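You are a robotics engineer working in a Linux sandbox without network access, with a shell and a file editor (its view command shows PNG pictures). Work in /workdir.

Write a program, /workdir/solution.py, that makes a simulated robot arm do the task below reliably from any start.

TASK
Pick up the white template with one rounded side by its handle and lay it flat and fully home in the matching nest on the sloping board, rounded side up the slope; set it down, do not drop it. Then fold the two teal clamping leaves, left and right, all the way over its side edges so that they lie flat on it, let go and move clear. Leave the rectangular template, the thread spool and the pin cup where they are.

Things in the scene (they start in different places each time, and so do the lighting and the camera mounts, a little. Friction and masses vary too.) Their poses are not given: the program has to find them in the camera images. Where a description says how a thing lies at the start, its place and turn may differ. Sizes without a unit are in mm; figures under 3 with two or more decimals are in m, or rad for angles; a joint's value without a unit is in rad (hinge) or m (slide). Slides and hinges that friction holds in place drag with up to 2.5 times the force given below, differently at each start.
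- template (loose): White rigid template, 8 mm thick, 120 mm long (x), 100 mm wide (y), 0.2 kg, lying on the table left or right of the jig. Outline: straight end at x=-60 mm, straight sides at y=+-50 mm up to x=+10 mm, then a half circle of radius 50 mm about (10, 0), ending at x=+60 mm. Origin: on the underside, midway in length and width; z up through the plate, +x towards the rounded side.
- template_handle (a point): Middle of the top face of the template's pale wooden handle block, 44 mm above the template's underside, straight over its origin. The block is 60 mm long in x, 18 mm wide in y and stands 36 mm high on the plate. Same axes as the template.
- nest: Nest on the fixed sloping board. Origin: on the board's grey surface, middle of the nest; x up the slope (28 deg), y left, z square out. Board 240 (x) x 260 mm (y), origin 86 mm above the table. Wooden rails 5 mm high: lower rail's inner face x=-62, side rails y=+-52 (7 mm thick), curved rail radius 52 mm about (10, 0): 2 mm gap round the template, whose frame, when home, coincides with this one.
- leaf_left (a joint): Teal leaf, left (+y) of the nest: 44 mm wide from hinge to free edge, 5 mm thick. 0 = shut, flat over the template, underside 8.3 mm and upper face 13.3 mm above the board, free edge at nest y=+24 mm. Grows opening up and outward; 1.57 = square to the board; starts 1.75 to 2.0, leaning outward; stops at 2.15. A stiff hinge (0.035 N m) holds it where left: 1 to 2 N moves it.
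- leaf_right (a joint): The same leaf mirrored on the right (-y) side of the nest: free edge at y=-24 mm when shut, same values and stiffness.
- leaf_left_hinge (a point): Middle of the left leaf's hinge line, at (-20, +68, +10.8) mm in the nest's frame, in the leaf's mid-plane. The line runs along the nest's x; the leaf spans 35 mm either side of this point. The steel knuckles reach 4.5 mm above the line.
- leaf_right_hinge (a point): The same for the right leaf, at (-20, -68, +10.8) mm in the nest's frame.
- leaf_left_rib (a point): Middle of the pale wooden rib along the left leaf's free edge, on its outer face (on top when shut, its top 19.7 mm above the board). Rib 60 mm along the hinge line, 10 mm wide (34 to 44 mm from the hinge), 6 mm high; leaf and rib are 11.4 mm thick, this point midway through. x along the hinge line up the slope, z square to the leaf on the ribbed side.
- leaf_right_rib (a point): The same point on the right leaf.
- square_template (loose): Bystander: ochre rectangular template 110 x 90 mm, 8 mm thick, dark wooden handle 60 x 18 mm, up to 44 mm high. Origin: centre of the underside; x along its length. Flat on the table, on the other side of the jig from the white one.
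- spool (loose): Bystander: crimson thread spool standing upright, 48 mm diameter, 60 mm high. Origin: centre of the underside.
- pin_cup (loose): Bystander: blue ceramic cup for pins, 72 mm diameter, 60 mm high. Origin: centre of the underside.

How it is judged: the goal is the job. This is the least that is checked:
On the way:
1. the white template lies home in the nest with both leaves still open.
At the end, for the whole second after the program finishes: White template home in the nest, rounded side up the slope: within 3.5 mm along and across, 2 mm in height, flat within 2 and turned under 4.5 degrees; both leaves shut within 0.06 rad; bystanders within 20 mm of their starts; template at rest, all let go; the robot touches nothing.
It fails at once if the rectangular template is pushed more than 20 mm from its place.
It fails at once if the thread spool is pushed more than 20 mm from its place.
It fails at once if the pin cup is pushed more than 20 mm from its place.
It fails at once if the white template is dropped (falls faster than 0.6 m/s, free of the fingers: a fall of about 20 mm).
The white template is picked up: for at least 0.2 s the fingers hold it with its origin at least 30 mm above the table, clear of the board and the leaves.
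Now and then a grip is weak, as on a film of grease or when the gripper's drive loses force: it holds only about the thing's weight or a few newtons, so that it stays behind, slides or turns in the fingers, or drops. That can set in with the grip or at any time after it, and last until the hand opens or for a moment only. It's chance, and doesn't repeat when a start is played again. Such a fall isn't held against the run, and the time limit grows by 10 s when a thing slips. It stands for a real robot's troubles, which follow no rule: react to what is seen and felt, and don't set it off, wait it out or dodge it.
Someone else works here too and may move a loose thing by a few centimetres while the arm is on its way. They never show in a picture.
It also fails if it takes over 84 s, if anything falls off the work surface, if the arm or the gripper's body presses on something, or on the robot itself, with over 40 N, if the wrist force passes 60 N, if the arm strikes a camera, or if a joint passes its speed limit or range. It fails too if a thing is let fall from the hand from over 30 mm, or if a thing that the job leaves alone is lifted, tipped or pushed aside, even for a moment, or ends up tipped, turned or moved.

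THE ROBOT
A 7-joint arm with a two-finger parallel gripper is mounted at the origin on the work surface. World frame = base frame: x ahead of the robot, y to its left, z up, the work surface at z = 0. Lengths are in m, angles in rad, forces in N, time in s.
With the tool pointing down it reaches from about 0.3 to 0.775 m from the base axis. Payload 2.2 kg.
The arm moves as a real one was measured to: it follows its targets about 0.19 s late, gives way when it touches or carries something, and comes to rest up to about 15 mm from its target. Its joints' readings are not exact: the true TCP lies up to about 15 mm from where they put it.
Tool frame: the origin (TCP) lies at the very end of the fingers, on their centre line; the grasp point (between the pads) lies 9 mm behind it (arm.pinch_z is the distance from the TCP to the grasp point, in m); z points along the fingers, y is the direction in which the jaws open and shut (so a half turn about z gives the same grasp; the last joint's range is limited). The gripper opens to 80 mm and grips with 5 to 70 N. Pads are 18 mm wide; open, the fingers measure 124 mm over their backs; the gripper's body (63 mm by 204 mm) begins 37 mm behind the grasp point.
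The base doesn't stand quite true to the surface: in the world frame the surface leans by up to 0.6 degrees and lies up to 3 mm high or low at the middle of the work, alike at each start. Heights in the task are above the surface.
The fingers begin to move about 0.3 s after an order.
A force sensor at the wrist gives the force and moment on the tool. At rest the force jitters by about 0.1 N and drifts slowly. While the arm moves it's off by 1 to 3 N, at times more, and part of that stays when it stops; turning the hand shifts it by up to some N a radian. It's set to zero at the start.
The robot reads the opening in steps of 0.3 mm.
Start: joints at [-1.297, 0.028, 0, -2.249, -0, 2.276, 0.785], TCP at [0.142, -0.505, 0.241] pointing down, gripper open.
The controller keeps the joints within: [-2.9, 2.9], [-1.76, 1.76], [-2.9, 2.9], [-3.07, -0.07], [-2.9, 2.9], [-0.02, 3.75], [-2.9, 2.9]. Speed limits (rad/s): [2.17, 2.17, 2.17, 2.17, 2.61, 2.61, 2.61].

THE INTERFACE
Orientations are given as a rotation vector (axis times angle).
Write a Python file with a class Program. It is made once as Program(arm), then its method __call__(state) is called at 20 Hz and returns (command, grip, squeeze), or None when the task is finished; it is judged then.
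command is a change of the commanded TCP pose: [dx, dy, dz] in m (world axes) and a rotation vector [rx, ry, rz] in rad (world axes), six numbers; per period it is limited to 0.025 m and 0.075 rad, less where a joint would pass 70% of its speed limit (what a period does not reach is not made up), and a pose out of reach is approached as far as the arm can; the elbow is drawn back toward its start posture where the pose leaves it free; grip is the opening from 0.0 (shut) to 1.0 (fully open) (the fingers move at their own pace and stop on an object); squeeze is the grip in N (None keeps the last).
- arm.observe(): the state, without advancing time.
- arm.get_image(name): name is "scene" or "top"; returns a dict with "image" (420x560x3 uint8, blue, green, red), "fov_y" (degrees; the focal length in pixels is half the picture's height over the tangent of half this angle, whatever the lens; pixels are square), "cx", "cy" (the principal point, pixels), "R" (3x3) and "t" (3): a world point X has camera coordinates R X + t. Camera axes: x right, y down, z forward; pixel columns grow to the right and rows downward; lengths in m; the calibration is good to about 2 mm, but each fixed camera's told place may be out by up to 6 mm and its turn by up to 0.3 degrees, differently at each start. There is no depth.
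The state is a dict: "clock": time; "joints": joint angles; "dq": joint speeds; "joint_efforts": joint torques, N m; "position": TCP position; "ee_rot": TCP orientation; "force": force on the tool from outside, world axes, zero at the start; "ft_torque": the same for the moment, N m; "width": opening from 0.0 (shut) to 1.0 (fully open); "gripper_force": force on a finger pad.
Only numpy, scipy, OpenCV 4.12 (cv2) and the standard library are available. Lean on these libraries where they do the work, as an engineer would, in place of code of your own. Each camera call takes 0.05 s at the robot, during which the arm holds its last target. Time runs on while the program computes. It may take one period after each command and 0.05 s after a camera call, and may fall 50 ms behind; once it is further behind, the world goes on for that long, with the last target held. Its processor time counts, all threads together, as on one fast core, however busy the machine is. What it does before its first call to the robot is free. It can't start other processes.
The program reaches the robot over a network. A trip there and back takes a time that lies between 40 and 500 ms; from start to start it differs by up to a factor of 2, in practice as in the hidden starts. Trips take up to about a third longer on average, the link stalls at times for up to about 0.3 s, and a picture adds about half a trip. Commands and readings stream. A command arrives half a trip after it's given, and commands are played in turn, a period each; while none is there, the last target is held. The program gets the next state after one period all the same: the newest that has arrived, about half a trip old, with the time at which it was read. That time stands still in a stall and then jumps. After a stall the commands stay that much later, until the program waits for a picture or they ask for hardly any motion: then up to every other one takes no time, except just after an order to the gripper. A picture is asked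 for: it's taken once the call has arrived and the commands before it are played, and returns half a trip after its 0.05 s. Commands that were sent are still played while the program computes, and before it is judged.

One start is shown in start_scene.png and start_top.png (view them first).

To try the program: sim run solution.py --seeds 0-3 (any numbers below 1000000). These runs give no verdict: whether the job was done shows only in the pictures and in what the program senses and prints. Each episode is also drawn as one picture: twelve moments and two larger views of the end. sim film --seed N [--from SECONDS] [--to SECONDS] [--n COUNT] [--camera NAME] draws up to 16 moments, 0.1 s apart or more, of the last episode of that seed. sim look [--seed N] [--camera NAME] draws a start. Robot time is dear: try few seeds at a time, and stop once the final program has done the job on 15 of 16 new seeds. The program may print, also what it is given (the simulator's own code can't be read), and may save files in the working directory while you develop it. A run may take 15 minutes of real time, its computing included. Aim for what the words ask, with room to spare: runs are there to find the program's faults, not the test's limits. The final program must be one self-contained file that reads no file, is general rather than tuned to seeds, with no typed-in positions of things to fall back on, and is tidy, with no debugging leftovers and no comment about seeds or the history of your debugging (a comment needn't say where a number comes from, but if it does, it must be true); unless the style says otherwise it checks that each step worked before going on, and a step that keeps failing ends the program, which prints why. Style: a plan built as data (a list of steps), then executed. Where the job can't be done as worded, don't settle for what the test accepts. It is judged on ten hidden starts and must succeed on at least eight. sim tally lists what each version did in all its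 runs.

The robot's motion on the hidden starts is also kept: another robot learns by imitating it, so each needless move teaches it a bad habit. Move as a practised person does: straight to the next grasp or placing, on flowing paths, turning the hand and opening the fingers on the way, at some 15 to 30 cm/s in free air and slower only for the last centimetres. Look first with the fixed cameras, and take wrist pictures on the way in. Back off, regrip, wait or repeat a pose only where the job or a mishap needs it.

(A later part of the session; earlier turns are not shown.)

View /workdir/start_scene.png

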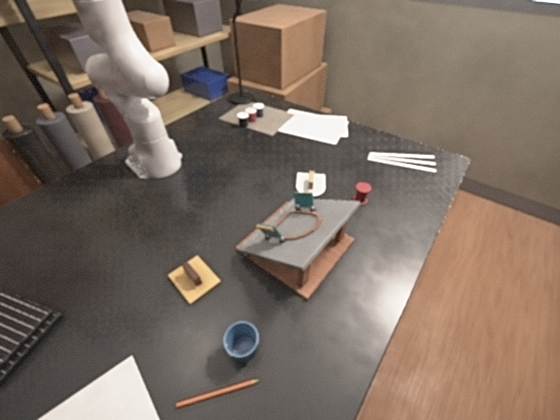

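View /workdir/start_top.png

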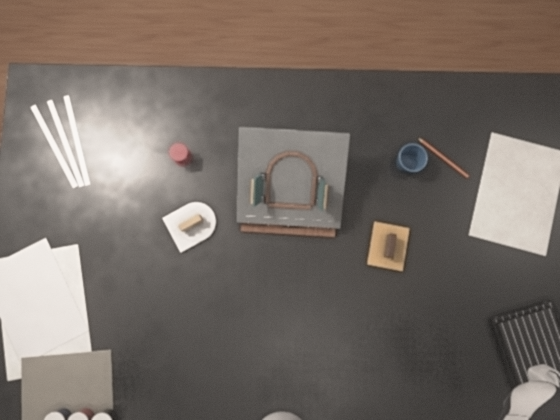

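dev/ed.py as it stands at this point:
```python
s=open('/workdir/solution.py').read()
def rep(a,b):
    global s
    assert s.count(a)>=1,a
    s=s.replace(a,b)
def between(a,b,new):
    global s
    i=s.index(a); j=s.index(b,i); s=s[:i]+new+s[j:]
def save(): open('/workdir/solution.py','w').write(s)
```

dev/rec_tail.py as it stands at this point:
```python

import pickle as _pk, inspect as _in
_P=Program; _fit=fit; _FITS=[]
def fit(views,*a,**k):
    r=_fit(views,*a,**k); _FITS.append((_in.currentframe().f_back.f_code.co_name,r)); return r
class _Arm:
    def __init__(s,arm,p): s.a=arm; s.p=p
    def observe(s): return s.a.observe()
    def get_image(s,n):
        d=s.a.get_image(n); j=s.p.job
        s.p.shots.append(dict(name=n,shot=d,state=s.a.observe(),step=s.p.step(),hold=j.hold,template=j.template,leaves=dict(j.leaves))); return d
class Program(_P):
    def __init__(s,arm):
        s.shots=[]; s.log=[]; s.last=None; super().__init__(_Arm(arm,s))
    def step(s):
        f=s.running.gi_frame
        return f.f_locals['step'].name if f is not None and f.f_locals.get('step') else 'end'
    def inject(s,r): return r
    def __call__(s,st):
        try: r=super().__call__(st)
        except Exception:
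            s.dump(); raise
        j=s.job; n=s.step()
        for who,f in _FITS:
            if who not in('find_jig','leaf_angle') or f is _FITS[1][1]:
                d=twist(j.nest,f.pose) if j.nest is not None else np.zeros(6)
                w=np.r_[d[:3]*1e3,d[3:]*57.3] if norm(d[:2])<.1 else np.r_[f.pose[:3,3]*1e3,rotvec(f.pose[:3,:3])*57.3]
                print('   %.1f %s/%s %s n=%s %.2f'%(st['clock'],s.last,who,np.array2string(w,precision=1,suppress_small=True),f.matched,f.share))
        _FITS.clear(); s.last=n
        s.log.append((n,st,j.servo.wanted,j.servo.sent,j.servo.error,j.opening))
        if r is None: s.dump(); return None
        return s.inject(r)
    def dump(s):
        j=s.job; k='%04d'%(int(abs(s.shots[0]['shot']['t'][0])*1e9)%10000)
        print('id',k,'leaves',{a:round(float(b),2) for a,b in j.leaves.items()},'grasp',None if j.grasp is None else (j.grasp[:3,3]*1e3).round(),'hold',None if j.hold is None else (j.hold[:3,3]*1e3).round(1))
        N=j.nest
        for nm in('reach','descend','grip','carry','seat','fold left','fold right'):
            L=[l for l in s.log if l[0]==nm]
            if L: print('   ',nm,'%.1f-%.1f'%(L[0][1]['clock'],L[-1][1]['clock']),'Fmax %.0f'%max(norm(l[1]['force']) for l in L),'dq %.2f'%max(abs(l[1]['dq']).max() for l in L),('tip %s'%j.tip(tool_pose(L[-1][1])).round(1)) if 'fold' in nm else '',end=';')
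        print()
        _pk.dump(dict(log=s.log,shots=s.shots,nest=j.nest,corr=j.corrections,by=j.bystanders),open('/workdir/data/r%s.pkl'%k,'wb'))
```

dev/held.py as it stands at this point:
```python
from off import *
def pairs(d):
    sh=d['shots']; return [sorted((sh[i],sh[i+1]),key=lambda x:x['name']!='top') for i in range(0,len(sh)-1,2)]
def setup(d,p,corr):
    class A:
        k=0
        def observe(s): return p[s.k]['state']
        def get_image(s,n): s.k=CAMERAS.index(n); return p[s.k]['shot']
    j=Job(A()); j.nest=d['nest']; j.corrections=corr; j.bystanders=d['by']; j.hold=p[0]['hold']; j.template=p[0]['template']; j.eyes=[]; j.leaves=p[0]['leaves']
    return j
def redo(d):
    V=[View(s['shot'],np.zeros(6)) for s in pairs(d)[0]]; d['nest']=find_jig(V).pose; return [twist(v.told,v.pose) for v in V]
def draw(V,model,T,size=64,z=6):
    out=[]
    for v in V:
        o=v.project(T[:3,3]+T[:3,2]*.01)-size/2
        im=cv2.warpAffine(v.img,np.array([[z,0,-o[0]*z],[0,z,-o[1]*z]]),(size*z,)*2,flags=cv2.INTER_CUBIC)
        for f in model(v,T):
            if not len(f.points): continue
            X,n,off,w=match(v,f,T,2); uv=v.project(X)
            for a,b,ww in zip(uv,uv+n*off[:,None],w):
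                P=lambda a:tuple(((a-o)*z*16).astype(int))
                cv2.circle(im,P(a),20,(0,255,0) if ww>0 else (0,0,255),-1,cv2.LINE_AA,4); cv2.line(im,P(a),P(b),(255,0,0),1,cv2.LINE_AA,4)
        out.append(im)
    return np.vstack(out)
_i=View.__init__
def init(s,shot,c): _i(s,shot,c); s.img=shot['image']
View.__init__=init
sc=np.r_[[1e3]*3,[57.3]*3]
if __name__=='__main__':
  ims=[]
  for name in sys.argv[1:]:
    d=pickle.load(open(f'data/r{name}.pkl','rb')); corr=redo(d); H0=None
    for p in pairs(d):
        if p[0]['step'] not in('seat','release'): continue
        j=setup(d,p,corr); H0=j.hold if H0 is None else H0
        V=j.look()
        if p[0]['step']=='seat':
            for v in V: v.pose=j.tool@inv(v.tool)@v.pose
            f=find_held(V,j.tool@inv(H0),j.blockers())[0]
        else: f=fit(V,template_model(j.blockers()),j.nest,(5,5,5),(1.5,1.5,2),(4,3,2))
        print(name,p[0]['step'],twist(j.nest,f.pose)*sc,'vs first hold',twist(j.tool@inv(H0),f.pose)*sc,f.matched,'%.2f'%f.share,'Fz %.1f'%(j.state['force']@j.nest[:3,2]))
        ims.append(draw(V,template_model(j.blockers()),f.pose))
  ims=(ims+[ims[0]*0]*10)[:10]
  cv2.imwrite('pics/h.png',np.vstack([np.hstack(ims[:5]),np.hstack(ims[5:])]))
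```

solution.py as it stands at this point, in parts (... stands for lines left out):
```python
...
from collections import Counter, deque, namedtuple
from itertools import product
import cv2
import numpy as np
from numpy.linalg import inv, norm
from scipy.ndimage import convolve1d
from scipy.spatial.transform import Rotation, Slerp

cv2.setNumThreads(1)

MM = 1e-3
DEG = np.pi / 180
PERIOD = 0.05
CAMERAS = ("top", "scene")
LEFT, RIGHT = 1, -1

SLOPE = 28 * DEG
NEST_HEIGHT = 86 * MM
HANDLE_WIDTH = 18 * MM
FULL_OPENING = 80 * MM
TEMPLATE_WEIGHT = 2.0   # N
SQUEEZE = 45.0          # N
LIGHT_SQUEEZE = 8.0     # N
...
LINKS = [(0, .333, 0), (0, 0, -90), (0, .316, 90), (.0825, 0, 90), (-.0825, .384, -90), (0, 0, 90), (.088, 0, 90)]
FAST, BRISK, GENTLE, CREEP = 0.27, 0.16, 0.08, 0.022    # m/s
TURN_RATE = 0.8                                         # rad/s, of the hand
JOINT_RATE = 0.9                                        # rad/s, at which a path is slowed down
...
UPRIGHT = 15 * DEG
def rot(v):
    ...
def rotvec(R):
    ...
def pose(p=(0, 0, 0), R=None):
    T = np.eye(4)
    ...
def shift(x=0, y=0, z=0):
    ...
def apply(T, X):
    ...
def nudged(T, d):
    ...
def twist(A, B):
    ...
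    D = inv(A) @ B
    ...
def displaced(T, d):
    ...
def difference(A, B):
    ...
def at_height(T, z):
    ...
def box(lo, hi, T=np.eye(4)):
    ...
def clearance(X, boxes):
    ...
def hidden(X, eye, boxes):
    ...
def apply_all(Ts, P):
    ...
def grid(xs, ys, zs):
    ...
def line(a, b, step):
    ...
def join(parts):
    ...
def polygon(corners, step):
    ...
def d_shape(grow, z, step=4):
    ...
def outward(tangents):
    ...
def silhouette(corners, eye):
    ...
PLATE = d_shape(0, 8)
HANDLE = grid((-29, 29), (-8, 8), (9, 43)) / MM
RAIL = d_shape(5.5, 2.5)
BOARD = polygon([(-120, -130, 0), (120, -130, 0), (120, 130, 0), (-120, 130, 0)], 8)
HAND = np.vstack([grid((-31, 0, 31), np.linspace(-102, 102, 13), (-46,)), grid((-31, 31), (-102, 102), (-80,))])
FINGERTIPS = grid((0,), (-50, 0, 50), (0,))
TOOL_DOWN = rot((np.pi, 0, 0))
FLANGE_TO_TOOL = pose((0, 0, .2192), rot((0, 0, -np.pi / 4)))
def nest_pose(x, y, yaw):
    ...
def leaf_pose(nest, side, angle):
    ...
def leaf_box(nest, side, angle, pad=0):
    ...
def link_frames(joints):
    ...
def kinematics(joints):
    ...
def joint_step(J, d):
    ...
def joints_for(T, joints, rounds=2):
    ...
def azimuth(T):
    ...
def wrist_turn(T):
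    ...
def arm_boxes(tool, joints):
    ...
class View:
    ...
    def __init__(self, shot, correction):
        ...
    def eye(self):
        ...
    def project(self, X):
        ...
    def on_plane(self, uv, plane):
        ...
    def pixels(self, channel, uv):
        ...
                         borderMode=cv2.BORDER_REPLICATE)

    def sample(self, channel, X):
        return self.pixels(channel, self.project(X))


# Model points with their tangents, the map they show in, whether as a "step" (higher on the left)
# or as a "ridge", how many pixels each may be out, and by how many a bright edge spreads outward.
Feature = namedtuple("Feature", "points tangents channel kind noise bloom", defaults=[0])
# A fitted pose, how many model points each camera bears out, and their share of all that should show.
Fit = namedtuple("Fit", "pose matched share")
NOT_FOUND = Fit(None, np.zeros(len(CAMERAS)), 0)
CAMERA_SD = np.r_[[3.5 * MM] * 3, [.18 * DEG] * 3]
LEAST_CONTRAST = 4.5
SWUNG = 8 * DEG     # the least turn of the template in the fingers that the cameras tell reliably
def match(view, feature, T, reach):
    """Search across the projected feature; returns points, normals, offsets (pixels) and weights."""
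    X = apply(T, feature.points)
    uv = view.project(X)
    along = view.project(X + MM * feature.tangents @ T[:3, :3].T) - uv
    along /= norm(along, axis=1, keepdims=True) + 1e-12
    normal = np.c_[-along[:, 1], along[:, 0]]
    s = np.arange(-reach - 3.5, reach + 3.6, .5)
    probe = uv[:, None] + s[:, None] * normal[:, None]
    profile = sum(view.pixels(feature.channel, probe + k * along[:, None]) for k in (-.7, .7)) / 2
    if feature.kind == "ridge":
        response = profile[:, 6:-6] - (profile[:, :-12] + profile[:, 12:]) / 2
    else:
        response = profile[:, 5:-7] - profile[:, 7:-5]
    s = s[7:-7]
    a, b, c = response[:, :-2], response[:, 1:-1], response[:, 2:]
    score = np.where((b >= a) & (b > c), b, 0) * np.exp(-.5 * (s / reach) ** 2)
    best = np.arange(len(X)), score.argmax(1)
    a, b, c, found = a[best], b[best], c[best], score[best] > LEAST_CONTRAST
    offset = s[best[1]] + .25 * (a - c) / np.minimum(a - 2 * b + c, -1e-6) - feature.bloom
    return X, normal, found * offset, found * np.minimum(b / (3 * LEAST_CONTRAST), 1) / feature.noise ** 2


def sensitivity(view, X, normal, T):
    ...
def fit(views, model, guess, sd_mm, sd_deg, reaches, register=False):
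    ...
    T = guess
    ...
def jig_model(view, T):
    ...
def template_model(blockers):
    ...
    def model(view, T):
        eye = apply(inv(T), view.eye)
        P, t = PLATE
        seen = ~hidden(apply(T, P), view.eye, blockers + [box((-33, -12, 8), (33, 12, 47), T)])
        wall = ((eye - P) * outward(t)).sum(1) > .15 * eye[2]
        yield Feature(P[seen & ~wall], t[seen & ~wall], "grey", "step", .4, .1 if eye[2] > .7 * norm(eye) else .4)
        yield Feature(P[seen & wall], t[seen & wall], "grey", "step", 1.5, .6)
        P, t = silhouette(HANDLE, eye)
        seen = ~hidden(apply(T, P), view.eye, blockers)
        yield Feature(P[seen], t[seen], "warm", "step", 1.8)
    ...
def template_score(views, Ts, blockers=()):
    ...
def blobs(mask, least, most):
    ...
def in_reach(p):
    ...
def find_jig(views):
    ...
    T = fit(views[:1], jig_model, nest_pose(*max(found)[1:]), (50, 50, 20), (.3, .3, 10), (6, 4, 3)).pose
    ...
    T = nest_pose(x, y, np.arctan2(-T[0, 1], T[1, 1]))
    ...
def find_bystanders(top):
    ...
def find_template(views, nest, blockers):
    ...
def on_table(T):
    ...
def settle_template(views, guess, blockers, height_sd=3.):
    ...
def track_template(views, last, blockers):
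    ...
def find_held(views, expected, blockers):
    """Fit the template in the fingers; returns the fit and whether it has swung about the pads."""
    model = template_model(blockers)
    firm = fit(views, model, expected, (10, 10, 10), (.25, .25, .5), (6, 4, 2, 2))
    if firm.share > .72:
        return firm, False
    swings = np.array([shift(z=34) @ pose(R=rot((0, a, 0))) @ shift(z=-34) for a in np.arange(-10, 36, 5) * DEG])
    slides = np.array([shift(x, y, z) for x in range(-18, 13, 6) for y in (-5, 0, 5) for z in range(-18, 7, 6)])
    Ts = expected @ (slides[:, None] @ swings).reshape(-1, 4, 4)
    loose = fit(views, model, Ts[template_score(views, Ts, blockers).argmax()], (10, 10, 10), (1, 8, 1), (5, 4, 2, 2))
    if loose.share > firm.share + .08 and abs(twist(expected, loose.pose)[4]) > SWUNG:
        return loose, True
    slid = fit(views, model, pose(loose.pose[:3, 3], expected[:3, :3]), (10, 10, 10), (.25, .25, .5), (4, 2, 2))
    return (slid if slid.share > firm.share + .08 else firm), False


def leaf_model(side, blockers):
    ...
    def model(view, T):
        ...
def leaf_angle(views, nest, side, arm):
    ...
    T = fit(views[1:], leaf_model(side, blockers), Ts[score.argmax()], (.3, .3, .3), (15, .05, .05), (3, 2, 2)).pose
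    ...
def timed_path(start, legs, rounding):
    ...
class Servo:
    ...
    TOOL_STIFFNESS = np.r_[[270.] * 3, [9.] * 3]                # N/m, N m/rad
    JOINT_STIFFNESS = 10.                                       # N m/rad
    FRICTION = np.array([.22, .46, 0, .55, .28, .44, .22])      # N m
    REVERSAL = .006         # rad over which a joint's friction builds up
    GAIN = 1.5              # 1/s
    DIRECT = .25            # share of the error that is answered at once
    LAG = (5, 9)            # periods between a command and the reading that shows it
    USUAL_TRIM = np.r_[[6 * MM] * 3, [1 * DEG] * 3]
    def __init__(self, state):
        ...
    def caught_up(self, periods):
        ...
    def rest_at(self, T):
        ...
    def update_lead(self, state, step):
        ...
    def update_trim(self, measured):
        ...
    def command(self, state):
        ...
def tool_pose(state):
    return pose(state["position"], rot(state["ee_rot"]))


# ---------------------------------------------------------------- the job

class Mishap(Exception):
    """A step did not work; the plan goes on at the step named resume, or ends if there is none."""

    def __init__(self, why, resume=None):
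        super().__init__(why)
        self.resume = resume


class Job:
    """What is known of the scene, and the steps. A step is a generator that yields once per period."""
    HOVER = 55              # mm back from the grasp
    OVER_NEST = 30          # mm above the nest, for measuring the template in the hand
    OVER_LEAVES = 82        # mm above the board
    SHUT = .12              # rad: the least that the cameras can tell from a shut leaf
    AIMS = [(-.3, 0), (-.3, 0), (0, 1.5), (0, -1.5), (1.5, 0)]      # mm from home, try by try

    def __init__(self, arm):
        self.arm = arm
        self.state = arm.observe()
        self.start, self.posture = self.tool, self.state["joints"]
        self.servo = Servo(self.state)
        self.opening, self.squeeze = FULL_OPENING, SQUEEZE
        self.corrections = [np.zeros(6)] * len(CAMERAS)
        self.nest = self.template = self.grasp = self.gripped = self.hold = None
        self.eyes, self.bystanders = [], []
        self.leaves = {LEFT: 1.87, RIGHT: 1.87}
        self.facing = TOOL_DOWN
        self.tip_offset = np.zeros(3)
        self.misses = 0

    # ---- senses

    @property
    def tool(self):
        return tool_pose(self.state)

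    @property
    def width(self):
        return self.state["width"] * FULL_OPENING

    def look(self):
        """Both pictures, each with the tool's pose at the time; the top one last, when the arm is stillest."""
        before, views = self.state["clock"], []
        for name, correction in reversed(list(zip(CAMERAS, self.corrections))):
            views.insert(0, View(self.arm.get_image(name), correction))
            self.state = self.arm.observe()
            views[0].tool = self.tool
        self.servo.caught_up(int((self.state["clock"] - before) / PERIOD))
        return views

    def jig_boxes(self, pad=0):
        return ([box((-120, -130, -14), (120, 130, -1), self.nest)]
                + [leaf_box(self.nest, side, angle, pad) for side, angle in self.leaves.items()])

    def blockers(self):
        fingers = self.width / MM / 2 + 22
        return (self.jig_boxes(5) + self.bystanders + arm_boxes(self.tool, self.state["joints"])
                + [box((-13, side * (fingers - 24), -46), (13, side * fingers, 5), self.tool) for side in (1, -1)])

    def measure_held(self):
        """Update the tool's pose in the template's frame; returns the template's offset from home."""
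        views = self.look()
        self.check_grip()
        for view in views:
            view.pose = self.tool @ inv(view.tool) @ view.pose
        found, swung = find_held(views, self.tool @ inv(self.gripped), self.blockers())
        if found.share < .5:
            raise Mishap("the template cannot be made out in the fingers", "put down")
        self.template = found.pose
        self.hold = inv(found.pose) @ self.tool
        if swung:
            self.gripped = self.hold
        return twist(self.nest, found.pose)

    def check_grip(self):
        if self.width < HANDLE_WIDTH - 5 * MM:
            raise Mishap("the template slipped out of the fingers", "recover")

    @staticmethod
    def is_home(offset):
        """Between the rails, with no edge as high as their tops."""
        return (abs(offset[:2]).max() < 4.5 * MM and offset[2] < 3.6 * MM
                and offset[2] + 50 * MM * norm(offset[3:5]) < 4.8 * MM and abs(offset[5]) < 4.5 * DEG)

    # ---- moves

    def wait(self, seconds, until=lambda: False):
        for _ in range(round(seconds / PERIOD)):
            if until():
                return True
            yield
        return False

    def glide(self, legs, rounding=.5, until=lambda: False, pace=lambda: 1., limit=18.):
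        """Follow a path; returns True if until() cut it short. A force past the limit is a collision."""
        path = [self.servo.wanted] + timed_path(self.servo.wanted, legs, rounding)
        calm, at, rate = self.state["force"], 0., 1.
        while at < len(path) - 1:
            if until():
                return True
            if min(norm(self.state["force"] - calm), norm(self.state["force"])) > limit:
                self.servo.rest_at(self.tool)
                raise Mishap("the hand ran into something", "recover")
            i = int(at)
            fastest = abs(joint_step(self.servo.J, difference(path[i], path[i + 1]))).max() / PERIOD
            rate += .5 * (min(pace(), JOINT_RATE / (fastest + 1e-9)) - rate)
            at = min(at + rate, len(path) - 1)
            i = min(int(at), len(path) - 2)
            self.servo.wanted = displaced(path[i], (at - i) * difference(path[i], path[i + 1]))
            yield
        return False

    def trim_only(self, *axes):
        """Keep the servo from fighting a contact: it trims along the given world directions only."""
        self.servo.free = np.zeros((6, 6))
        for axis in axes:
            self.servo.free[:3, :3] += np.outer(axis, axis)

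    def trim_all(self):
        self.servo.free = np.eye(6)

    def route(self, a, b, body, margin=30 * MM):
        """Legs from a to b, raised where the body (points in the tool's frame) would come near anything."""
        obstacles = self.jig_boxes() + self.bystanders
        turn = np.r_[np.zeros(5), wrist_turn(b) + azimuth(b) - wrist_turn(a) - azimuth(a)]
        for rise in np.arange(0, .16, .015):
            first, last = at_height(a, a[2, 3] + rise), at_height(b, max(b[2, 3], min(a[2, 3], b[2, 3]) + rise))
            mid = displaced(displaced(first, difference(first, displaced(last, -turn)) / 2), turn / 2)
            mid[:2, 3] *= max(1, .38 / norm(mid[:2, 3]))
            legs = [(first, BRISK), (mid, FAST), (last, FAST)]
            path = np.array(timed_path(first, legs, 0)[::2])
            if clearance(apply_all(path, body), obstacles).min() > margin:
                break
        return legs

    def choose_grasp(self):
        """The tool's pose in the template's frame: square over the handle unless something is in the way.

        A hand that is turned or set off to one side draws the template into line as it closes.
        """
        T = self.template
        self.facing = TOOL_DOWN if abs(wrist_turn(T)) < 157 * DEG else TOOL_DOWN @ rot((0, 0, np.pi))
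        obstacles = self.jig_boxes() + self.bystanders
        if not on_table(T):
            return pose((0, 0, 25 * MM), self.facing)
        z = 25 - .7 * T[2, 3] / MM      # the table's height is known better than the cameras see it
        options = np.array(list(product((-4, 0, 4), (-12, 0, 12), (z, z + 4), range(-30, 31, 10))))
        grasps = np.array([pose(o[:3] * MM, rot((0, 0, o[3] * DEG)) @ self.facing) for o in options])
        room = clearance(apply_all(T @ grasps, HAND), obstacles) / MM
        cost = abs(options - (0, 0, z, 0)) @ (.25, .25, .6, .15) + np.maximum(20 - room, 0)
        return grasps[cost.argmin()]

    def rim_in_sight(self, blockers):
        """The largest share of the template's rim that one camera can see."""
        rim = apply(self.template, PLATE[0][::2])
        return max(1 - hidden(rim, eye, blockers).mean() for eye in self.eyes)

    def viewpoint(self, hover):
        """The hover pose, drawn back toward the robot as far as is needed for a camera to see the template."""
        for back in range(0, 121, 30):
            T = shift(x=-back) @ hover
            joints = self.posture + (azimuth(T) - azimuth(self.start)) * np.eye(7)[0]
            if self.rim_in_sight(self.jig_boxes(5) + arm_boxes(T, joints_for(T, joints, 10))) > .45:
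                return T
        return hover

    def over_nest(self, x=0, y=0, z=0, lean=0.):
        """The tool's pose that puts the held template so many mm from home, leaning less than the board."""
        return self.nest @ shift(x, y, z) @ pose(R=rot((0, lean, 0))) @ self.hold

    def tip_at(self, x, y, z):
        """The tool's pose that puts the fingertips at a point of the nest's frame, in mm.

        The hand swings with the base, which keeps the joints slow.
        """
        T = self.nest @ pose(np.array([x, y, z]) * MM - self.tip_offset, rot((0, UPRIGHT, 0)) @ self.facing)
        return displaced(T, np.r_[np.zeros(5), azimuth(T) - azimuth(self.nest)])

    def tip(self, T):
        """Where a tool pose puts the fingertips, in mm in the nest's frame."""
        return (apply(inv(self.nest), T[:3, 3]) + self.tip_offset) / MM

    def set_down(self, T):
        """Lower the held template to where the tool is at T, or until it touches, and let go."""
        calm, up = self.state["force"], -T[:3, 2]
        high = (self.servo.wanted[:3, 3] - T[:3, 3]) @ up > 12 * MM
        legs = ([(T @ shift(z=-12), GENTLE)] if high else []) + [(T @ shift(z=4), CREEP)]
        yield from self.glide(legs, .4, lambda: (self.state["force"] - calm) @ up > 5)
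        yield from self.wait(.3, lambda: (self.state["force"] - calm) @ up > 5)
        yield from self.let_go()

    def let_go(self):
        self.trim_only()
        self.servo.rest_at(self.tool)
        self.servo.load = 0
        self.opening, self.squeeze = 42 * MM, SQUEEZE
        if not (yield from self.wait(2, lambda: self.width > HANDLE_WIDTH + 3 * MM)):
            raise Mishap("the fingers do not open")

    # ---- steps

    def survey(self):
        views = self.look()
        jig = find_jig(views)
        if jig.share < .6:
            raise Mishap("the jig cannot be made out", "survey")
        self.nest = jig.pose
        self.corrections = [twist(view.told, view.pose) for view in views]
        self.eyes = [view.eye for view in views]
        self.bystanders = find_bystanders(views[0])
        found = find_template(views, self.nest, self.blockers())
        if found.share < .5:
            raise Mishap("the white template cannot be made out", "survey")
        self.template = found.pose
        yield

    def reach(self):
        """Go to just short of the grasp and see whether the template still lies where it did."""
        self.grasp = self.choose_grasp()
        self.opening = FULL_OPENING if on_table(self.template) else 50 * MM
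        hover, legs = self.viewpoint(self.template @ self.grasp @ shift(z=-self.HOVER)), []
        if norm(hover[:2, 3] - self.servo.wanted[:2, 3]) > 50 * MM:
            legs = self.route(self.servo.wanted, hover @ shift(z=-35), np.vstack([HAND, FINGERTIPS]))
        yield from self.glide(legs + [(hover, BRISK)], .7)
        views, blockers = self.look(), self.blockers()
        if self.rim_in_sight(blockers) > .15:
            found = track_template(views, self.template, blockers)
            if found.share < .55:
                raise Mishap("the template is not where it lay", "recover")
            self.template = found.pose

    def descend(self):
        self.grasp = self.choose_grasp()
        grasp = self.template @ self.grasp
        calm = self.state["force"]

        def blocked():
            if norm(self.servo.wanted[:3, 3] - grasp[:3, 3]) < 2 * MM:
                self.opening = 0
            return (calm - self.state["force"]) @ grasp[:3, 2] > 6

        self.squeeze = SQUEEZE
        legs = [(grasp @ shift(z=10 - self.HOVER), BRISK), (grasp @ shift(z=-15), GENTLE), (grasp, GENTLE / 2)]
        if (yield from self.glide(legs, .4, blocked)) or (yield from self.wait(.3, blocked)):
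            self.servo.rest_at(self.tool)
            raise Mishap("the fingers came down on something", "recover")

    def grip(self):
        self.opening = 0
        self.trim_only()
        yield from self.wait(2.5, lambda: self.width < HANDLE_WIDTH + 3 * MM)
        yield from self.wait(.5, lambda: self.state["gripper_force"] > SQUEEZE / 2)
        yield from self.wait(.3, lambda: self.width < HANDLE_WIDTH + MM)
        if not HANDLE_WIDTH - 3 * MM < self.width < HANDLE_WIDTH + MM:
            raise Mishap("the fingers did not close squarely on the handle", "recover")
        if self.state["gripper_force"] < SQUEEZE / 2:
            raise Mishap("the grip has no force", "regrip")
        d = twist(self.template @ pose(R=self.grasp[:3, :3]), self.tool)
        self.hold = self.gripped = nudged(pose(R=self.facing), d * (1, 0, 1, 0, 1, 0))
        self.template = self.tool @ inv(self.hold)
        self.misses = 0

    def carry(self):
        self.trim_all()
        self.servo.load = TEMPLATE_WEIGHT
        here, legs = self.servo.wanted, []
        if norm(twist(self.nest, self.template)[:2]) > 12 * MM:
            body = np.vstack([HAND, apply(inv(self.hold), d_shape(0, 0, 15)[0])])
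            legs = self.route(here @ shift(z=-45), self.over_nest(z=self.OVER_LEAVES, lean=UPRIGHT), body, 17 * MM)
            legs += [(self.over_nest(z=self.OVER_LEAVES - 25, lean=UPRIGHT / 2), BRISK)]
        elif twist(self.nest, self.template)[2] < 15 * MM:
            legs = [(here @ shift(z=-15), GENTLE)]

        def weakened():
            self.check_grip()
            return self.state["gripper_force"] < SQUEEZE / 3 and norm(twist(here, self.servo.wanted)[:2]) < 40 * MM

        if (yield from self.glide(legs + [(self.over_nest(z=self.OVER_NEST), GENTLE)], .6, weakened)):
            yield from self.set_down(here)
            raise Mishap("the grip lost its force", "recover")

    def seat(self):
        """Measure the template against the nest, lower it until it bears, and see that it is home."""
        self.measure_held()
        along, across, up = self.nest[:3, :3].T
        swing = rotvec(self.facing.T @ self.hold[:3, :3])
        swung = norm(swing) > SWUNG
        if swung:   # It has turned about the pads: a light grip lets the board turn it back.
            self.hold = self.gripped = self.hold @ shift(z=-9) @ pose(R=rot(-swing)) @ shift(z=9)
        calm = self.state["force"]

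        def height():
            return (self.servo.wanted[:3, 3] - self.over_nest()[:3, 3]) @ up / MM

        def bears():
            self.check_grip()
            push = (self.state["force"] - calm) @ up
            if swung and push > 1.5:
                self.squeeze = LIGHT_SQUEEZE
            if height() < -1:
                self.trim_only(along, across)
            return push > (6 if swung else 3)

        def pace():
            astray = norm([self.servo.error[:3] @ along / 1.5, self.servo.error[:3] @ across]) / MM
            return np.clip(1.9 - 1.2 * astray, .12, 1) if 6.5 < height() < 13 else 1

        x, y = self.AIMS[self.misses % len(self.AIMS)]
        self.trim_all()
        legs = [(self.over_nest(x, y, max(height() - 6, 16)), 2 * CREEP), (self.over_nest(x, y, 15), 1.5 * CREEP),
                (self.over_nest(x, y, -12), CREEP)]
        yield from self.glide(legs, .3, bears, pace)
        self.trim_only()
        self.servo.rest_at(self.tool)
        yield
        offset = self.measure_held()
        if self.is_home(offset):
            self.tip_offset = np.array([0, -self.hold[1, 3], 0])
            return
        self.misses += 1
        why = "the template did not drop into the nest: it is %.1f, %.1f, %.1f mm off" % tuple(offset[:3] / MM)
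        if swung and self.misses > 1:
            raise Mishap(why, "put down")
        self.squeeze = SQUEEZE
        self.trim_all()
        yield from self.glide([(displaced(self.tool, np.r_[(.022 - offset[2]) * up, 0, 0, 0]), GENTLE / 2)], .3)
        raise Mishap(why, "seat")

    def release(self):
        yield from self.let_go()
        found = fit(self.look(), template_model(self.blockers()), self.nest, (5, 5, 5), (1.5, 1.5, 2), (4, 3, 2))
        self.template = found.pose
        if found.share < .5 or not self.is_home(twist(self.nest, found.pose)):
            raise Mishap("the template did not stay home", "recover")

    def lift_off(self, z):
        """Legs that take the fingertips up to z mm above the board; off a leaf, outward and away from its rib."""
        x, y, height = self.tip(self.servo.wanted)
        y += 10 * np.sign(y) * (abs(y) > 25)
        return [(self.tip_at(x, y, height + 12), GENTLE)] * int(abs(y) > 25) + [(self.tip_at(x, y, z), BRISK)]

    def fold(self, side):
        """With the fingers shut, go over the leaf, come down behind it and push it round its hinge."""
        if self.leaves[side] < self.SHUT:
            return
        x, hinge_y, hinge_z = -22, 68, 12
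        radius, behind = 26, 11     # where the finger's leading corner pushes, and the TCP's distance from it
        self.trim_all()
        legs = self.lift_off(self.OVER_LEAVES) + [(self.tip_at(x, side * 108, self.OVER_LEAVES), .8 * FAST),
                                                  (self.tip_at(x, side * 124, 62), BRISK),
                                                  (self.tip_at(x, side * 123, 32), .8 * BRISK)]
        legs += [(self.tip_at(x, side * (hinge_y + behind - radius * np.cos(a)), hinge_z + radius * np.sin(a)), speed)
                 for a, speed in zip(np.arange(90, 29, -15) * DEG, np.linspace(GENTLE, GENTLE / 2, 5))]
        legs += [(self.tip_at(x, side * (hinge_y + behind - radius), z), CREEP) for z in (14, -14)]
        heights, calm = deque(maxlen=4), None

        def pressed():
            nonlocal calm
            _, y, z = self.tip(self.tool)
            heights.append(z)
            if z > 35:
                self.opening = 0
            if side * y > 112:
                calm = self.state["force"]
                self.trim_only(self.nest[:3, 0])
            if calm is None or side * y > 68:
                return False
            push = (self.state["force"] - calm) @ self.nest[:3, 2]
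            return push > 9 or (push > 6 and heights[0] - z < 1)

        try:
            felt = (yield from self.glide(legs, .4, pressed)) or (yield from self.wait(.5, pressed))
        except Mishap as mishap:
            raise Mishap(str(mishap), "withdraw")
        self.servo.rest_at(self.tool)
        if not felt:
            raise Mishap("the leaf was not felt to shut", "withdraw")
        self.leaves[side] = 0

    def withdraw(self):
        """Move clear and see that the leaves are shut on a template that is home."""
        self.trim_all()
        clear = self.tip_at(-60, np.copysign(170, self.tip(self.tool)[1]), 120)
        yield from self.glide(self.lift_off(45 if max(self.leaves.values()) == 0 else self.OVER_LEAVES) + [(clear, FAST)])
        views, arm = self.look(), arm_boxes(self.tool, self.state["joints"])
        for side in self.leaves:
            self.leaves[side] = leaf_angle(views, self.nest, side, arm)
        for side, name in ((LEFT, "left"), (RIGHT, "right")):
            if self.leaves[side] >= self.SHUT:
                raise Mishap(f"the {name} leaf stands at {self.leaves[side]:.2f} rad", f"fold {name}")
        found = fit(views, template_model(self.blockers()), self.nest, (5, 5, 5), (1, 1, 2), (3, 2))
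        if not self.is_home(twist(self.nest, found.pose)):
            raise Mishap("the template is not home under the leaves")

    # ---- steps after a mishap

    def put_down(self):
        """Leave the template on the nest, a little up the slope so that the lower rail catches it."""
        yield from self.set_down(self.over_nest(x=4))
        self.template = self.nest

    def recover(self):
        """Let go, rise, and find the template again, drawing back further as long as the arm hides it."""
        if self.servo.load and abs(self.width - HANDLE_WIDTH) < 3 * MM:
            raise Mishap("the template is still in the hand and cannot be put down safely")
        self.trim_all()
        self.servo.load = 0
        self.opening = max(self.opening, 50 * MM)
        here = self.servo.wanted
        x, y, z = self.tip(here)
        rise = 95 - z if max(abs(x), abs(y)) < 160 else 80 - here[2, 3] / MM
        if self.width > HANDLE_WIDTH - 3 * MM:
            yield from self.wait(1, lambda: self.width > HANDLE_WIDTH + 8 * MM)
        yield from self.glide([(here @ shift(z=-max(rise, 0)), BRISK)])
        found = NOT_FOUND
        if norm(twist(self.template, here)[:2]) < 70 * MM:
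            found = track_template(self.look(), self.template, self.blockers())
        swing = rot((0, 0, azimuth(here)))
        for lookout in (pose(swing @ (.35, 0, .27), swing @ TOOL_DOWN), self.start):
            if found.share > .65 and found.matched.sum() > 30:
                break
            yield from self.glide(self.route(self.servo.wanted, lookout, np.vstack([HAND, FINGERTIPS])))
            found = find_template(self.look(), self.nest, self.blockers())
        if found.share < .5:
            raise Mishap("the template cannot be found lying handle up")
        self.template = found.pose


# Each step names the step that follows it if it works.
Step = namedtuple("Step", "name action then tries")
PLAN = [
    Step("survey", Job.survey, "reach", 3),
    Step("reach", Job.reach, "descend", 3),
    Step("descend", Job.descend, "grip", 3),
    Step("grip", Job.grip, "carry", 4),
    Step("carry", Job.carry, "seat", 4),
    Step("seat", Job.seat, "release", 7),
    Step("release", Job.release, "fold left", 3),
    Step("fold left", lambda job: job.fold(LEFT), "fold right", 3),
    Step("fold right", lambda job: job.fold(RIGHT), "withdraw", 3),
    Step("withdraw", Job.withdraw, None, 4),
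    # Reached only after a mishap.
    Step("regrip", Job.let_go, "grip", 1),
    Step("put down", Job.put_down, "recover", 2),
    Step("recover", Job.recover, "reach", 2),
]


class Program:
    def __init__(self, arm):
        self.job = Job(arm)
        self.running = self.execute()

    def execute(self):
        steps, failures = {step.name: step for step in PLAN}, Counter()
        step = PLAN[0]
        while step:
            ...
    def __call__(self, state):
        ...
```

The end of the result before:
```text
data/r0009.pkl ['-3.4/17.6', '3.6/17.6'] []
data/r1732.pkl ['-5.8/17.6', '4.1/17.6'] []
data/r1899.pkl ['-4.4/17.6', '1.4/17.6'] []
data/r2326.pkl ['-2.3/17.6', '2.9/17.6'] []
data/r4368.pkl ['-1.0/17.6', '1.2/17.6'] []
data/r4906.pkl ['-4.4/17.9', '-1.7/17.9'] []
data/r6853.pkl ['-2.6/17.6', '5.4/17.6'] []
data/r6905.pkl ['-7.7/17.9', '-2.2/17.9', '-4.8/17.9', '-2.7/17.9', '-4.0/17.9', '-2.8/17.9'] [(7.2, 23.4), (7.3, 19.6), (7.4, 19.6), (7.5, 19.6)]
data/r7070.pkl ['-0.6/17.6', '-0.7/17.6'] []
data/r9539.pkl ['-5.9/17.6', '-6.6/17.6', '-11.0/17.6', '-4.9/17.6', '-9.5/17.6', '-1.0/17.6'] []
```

```bash
cd /workdir; python3 - <<'E'
import sys; sys.path.insert(0,'dev')
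from ed import *
rep('''how many pixels each may be out, and by how many a bright edge spreads outward.
Feature = namedtuple("Feature", "points tangents channel kind noise bloom", defaults=[0])''','''how many pixels each may be out, by how many a bright edge spreads outward, and the
# height of a wall below the edge that may be lit as brightly as the top.
Feature = namedtuple("Feature", "points tangents channel kind noise bloom wall", defaults=[0, 0])''')
rep('''    s = np.arange(-reach - 3.5, reach + 3.6, .5)
    probe = uv[:, None] + s[:, None] * normal[:, None]''','''    wall = np.maximum(((view.project(X - feature.wall * T[:3, 2]) - uv) * normal).sum(1), 0)
    s = np.arange(-reach - 3.5, reach + 3.6, .5)
    probe = uv[:, None] + (s + wall[:, None] / 2)[..., None] * normal[:, None]''')
rep('''np.minimum(a - 2 * b + c, -1e-6) - feature.bloom
''','''np.minimum(a - 2 * b + c, -1e-6) + wall / 2 - feature.bloom
    offset -= .85 * np.clip(offset, 0, wall)
''')
rep('"grey", "step", 1.5, .6)','"grey", "step", .8, .4, 8 * MM)')
rep("(.25, .25, .5)","(.2, .2, .1)")
rep("if firm.share > .72:","if firm.share > .8:")
rep('''grasps = np.array([pose(o[:3] * MM, rot((0, 0, o[3] * DEG)) @ self.facing) for o in options])''',
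    '''grasps = np.array([pose(R=rot((0, 0, turn * DEG))) @ shift(0, y, z) @ pose(R=self.facing) for y, z, turn in options])''')
rep("product((-4, 0, 4), (-12, 0, 12), (z, z + 4), range(-30, 31, 10))","product(range(-16, 17, 8), (z, z + 4), range(-30, 31, 10))")
rep("(0, 0, z, 0)) @ (.25, .25, .6, .15)","(0, z, 0)) @ (.15, .5, .25)")
between("        if not HANDLE_WIDTH - 3 * MM < self.width","        if self.state[\"gripper_force\"] < SQUEEZE / 2",'''        if not HANDLE_WIDTH - 3 * MM < self.width < HANDLE_WIDTH + 6 * MM:
            raise Mishap("the fingers did not close on the handle", "recover")
        if self.width > HANDLE_WIDTH + MM:
            raise Mishap("the handle sits askew in the fingers", "square up" if self.grasp_turn else "recover")
''')
rep("        yield from self.wait(2.5, lambda: self.width < HANDLE_WIDTH + 3 * MM)\n","        yield from self.wait(2.5, lambda: self.width < HANDLE_WIDTH + 3 * MM or self.state[\"gripper_force\"] > SQUEEZE / 2)\n")
rep('''    def look(self):''','''    @property
    def grasp_turn(self):
        """By how many degrees the chosen grasp is turned from square to the handle."""
        return round(rotvec(self.grasp[:3, :3] @ self.facing.T)[2] / DEG)

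    def look(self):''')
rep('''    def put_down(self):''','''    def square_up(self):
        """A turned hand has drawn the handle only part of the way into line: turn the rest of the way to it."""
        skew = np.sign(self.grasp_turn) * min(abs(self.grasp_turn) * DEG, np.arctan((self.width - 17.5 * MM) / (12 * MM)))
        self.grasp = pose((0, 0, self.grasp[2, 3]), self.facing)
        self.template = displaced(self.tool, np.r_[np.zeros(5), -skew]) @ inv(self.grasp)
        yield from self.let_go()
        yield from self.glide([(self.template @ self.grasp, GENTLE)], .3)

    def put_down(self):''')
rep('''    Step("put down"''','''    Step("square up", Job.square_up, "grip", 1),
    Step("put down"''')
rep('''            views[0].tool = self.tool
''','''            views[0].tool = kinematics(self.state["joints"] - EXPOSURE_AGE * self.state["dq"])[0]
''')
rep('CAMERAS = ("top", "scene")\n','CAMERAS = ("top", "scene")\nEXPOSURE_AGE = 0.04     # s by which a picture is older than the state read right after it\n')
rep("(self.over_nest(z=self.OVER_NEST), GENTLE)], .6, weakened)","(self.edge_at(self.EDGE_AIM, 0, self.OVER_NEST), GENTLE)], .6, weakened)")
rep("self.over_nest(z=self.OVER_LEAVES - 25, lean=UPRIGHT / 2), BRISK)","self.over_nest(z=self.OVER_LEAVES - 20, lean=UPRIGHT / 3), BRISK)")
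rep('''    def tip_at(''','''    def edge_at(self, x, y, z):
        """The tool's pose that puts the held template's straight edge so many mm from home, the round end raised."""
        return self.nest @ shift(x - 60, y, z) @ pose(R=rot((0, -self.TIP_UP, 0))) @ shift(x=60) @ self.hold

    def tip_at(''')
between("    AIMS =","\n    def __init__(self, arm):\n        self.arm",'''    TIP_UP = 4.5 * DEG      # by which the round end is raised until the straight edge is against its rail
    EDGE_AIM = 4            # mm up the slope from home, where the straight edge comes down
    SIDE_AIMS = (0, 0, 1.5, -1.5)       # mm across, try by try
''')
rep("OVER_NEST = 30 ","OVER_NEST = 26 ")
between("    def seat(self):","    def release",'''    def land(self):
        """Measure the template against the nest and lower its straight edge between the side rails."""
        yield from self.wait(.15, lambda: self.check_grip())
        self.measure_held()
        along, across, up = self.nest[:3, :3].T
        swing = rotvec(self.facing.T @ self.hold[:3, :3])
        swung = norm(swing) > SWUNG
        if swung:   # It has turned about the pads: a light grip lets the board turn it back.
            self.hold = self.gripped = self.hold @ shift(z=-9) @ pose(R=rot(-swing)) @ shift(z=9)
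        calm = self.state["force"]

        def height():
            return (self.servo.wanted[:3, 3] - self.edge_at(0, 0, 0)[:3, 3]) @ up / MM

        def bears():
            self.check_grip()
            push = (self.state["force"] - calm) @ up
            if swung and push > 1.5:
                self.squeeze = LIGHT_SQUEEZE
            if height() < 0:
                self.trim_only(across)
            return push > (6 if swung else 2.5)

        def pace():
            astray = abs(self.servo.error[:3] @ across) / MM
            return np.clip(2 - 1.4 * astray, .15, 1) if 7 < height() < 15 else 1

        x, y = self.EDGE_AIM, self.SIDE_AIMS[self.misses % len(self.SIDE_AIMS)]
        self.trim_all()
        legs = [(self.edge_at(x, y, max(height() - 6, 16)), 2 * CREEP), (self.edge_at(x, y, -14), CREEP)]
        yield from self.glide(legs, .3, bears, pace)
        self.trim_only()
        self.servo.rest_at(self.tool)

    def seat(self):
        """Draw the straight edge down against the lower rail, lay the template flat and see that it is home."""
        x, y, z = apply(inv(self.nest) @ self.servo.wanted @ inv(self.hold), (-60 * MM, 0, 0)) / MM
        legs = [(self.edge_at(x + 60 - 11, y, z), 1.3 * CREEP), (self.over_nest(x + 60 - 13, y, z - 2), CREEP / 2)]
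        yield from self.glide(legs, .3, self.check_grip, limit=30)
        yield from self.wait(.1)
        offset = self.measure_held()
        self.servo.rest_at(self.tool)
        if self.is_home(offset):
            self.tip_offset = np.array([0, -self.hold[1, 3], 0])
            return
        self.misses += 1
        self.squeeze = SQUEEZE
        self.trim_all()
        yield from self.glide([(self.edge_at(offset[0] / MM + 2, offset[1] / MM, 14), GENTLE / 2),
                               (self.edge_at(self.EDGE_AIM, 0, 22), GENTLE / 2)], .3, self.check_grip, limit=30)
        raise Mishap("the template is not in the nest but %.1f, %.1f, %.1f mm off" % tuple(offset[:3] / MM),
                     "land" if self.misses < 3 else "put down")

''')
rep("lambda: self.check_grip())","self.check_grip)")
between('''        """Between the rails''',"\n    # ---- moves",'''        """Between the rails. The cameras tell best across the nest, and the height counts most near a side rail."""
        x, y, z = offset[:3] / MM
        rise = z + 50 * norm(offset[3:5])
        return -5.5 < x < 2.8 and abs(y) < 2.8 and rise < (6.5 if abs(y) < 1.7 else 4.5) and abs(offset[5]) < 4.5 * DEG
''')
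rep('''    Step("carry", Job.carry, "seat", 4),
''','''    Step("carry", Job.carry, "land", 4),
    Step("land", Job.land, "seat", 4),
''')
rep("(5, 5, 5), (1.5, 1.5, 2)","(5, 5, 5), (1, .7, .7)"); rep("(5, 5, 5), (1, 1, 2)","(5, 5, 5), (.5, .5, .7)")
save()
E
sed -i "s/'carry','seat'/'carry','land','seat'/" dev/rec_tail.py; sed -i "s/not in('seat','release')/not in('land','seat','release')/; s/if p\[0\]\['step'\]=='seat'/if p[0]['step']!='release'/" dev/held.py; sed -i "s/width=1.,/width=1.,dq=np.zeros(7),/" dev/off.py
python3 dev/off.py | cut -c1-100; python3 dev/held.py 9539 6905 4368 2326 1899| cut -c1-140
```

```text
0 0.09 0.00 [488.7 389.4   7.6] 2 [ 0.   0.  19.7] [-0.  0.  0.] 96 0.0 [2.28, 1.78]
1 0.11 0.00 [523.3 294.1   4.7] 2 [ 0.   0.  25.7] [ -0.   0. -30.] 15 -0.08999999999999997 [1.35, 1
2 0.12 0.00 [529.  315.7   4.2] 2 [ 0.   0.  22.1] [-0.  0.  0.] 91 0.0 [2.18, 1.88]
3 0.12 0.01 [527.1 284.7   2.8] 2 [ 0.  0. 23.] [-0.  0.  0.] 45 0.0 [1.5, 1.8]
4 0.12 0.00 [525.2 310.6   2.9] 2 [ 0.  0. 23.] [-0.  0.  0.] 91 0.0 [2.0, 1.94]
5 0.11 0.00 [ 497.9 -348.7    0.8] 2 [ 0.   0.  24.4] [-0.  0.  0.] 32 0.0 [2.0, 1.89]
6 0.11 0.00 [ 546.4 -351.2    5.6] 2 [ 0.  0. 21.] [-0.  0.  0.] 20 0.0 [1.92, 1.93]
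7 0.11 0.00 [515.5 358.8   1.6] 2 [ 0.   0.  23.9] [-0.  0.  0.] 74 0.0 [2.15, 1.84]
8 0.15 0.01 [ 495.  -329.7    5.4] 2 [ 0.   0.  21.2] [-0.  0.  0.] 54 0.0 [2.0, 2.0]
9 0.12 0.00 [ 541.3 -279.5    0.3] 2 [ 0.   0.  24.8] [-0.  0.  0.] 28 0.0 [1.22, 1.83]
10 0.12 0.00 [468.9 307.8   3.5] 2 [ 0.   0.  22.5] [-0.  0.  0.] 76 0.0 [2.09, 1.84]
11 0.07 0.00 [ 470.2 -323.1    2.7] 2 [ 0.   0.  23.1] [-0.  0.  0.] 68 0.0 [2.0, 2.03]
9539 seat [-10.1  -1.7  28.4   0.1   0.9   0.6] vs first hold [-4.8 -2.2 -3.5 -0.1  0.3 -0. ] [54. 74.] 0.94 Fz -1.2
9539 seat [ 4.1  1.4  4.2  0.2 -0.8  0.2] vs first hold [-5.1 -2.3 -4.3 -0.1  0.2 -0. ] [57. 65.] 0.90 Fz 4.1
9539 seat [ 2.4  0.9 26.3 -0.   0.1  0.2] vs first hold [-5.6 -2.8 -3.6 -0.2  0.5 -0. ] [47. 75.] 0.91 Fz -1.2
9539 seat [ 4.8  0.8  3.4  0.4 -1.9  0.2] vs first hold [-5.8 -2.3 -4.3 -0.1  0.2 -0. ] [58. 63.] 0.91 Fz 1.7
9539 seat [ 4.4  0.2 24.5  0.4 -2.   0.1] vs first hold [-5.9 -2.8 -3.4 -0.1  0.3 -0. ] [52. 63.] 0.84 Fz -1.4
9539 seat [ 1.7 -1.7 34.   0.1  0.1 -0.4] vs first hold [ 0.7 -1.5 -5.2  0.1  0.1 -0. ] [58. 85.] 0.91 Fz -1.2
9539 seat [ 0.2 -0.8  0.5 -0.  -0.6  0.1] vs first hold [-0.6 -1.9 -3.5  0.  -0.1  0. ] [61. 67.] 0.94 Fz 5.0
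9539 release [-2.9 -0.9  0.3 -0.2 -0.4  0.2] vs first hold [-2.9 -1.4 -0.4 -0.1  0.1  0.1] [52. 61.] 0.93 Fz 0.3
6905 seat [ 0.2  4.7 35.8 -0.2  0.7 -0. ] vs first hold [ 5.1  6.3  4.1  0.1  0.  -0. ] [48. 63.] 0.83 Fz -1.5
6905 seat [ 2.4  0.9  6.2  0.4 -0.2  0.3] vs first hold [ 3.8  6.1  3.3  0.  -0.  -0. ] [51. 52.] 0.91 Fz -1.3
6905 seat [ 7.6 -0.5 21.8  0.5  0.1  0.4] vs first hold [ 5.1  6.1  0.3  0.1  0.  -0. ] [51. 51.] 0.87 Fz -1.3
6905 seat [ 1.6 -1.2  7.9 -0.2 -0.4  0.1] vs first hold [ 4.6  5.8  2.   0.  -0.  -0. ] [51. 49.] 0.88 Fz 5.2
6905 seat [ 4.1 -1.7 22.8 -0.1  0.   0.3] vs first hold [ 5.6  6.   1.5  0.1  0.  -0. ] [49. 48.] 0.84 Fz -1.3
6905 seat [-0.1  0.8  3.7 -0.1 -0.2  0.1] vs first hold [ 4.3  5.7  2.8  0.  -0.  -0. ] [52. 51.] 0.91 Fz 4.9
6905 seat [ 2.2  0.2 22.  -0.1 -0.1  0.3] vs first hold [ 5.7  5.8  1.6  0.1  0.  -0. ] [50. 49.] 0.85 Fz -1.5
6905 seat [-1.7 -0.9  7.8  0.  -0.2  0. ] vs first hold [ 4.8  6.   1.6  0.  -0.  -0. ] [50. 48.] 0.86 Fz 3.7
6905 seat [ 0.6 -1.6 22.9  0.1 -0.3  0. ] vs first hold [5.9 5.8 1.7 0.1 0.  0. ] [51. 50.] 0.86 Fz -1.2
6905 seat [-0.2  0.   3.9  0.  -0.5 -0.2] vs first hold [ 4.3  5.7  2.7  0.   0.  -0. ] [51. 49.] 0.89 Fz 5.6
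6905 seat [ 1.9 -0.8 21.3 -0.  -0.6 -0.1] vs first hold [ 5.7  5.7  1.   0.1  0.  -0. ] [50. 49.] 0.84 Fz -1.2
6905 seat [ 0.6  0.3  4.2 -0.  -0.9  0.1] vs first hold [ 4.5  5.7  2.8  0.1 -0.  -0. ] [52. 51.] 0.90 Fz 4.8
6905 seat [ 2.4 -0.3 21.4 -0.1 -0.9  0.2] vs first hold [ 5.5  5.7  1.5  0.1  0.  -0. ] [52. 49.] 0.85 Fz -0.8
6905 seat [ 1.   0.2  4.4 -0.1 -1.1  0.1] vs first hold [ 4.6  5.6  2.8  0.1 -0.  -0. ] [53. 51.] 0.90 Fz 4.3
4368 seat [-2.5  3.7 28.1  0.3  0.8  0.7] vs first hold [ 3.9  2.1 -3.   0.1  0.1 -0. ] [56. 79.] 0.88 Fz -1.4
4368 seat [-2.8 -0.1  0.1 -0.1 -0.2  0. ] vs first hold [ 1.5  1.6 -3.8 -0.1 -0.   0. ] [51. 72.] 0.88 Fz 5.2
4368 release [-2.4 -0.5 -2.3 -1.5 -1.4  1.6] vs first hold [ 2.5  1.  -5.2 -1.5 -1.2  1.6] [53. 56.] 0.75 Fz 0.2
2326 seat [-8.3 -3.4 25.8 -0.2  0.7  0.1] vs first hold [-4.  -4.1 -4.9 -0.1  0.4 -0. ] [50. 61.] 0.87 Fz -1.4
2326 seat [ 0.1 -0.3  0.1  0.  -0.6  0.3] vs first hold [-5.  -4.1 -5.4 -0.1  0.  -0. ] [50. 49.] 0.86 Fz 2.9
2326 release [-2.5  0.1  0.7 -1.1  0.9  0.1] vs first hold [-6.9 -3.5 -2.  -1.3  1.4 -0.1] [44. 49.] 0.91 Fz -0.2
1899 seat [-18.7   3.2  32.7  -0.4   0.8  -0.4] vs first hold [-12.7   4.7   1.3  -0.    0.2  -0. ] [38. 80.] 0.94 Fz -2.2
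1899 seat [ 0.6 -1.4  1.4 -0.3 -0.5  0.3] vs first hold [-13.4   4.5  -0.6   0.   -0.    0. ] [38. 53.] 0.98 Fz 4.6
1899 release [-1.9 -0.9  1.1  0.4  0.4  0. ] vs first hold [-15.9   5.3   0.9   0.7   0.9  -0.2] [34. 46.] 0.90 Fz -0.0
```

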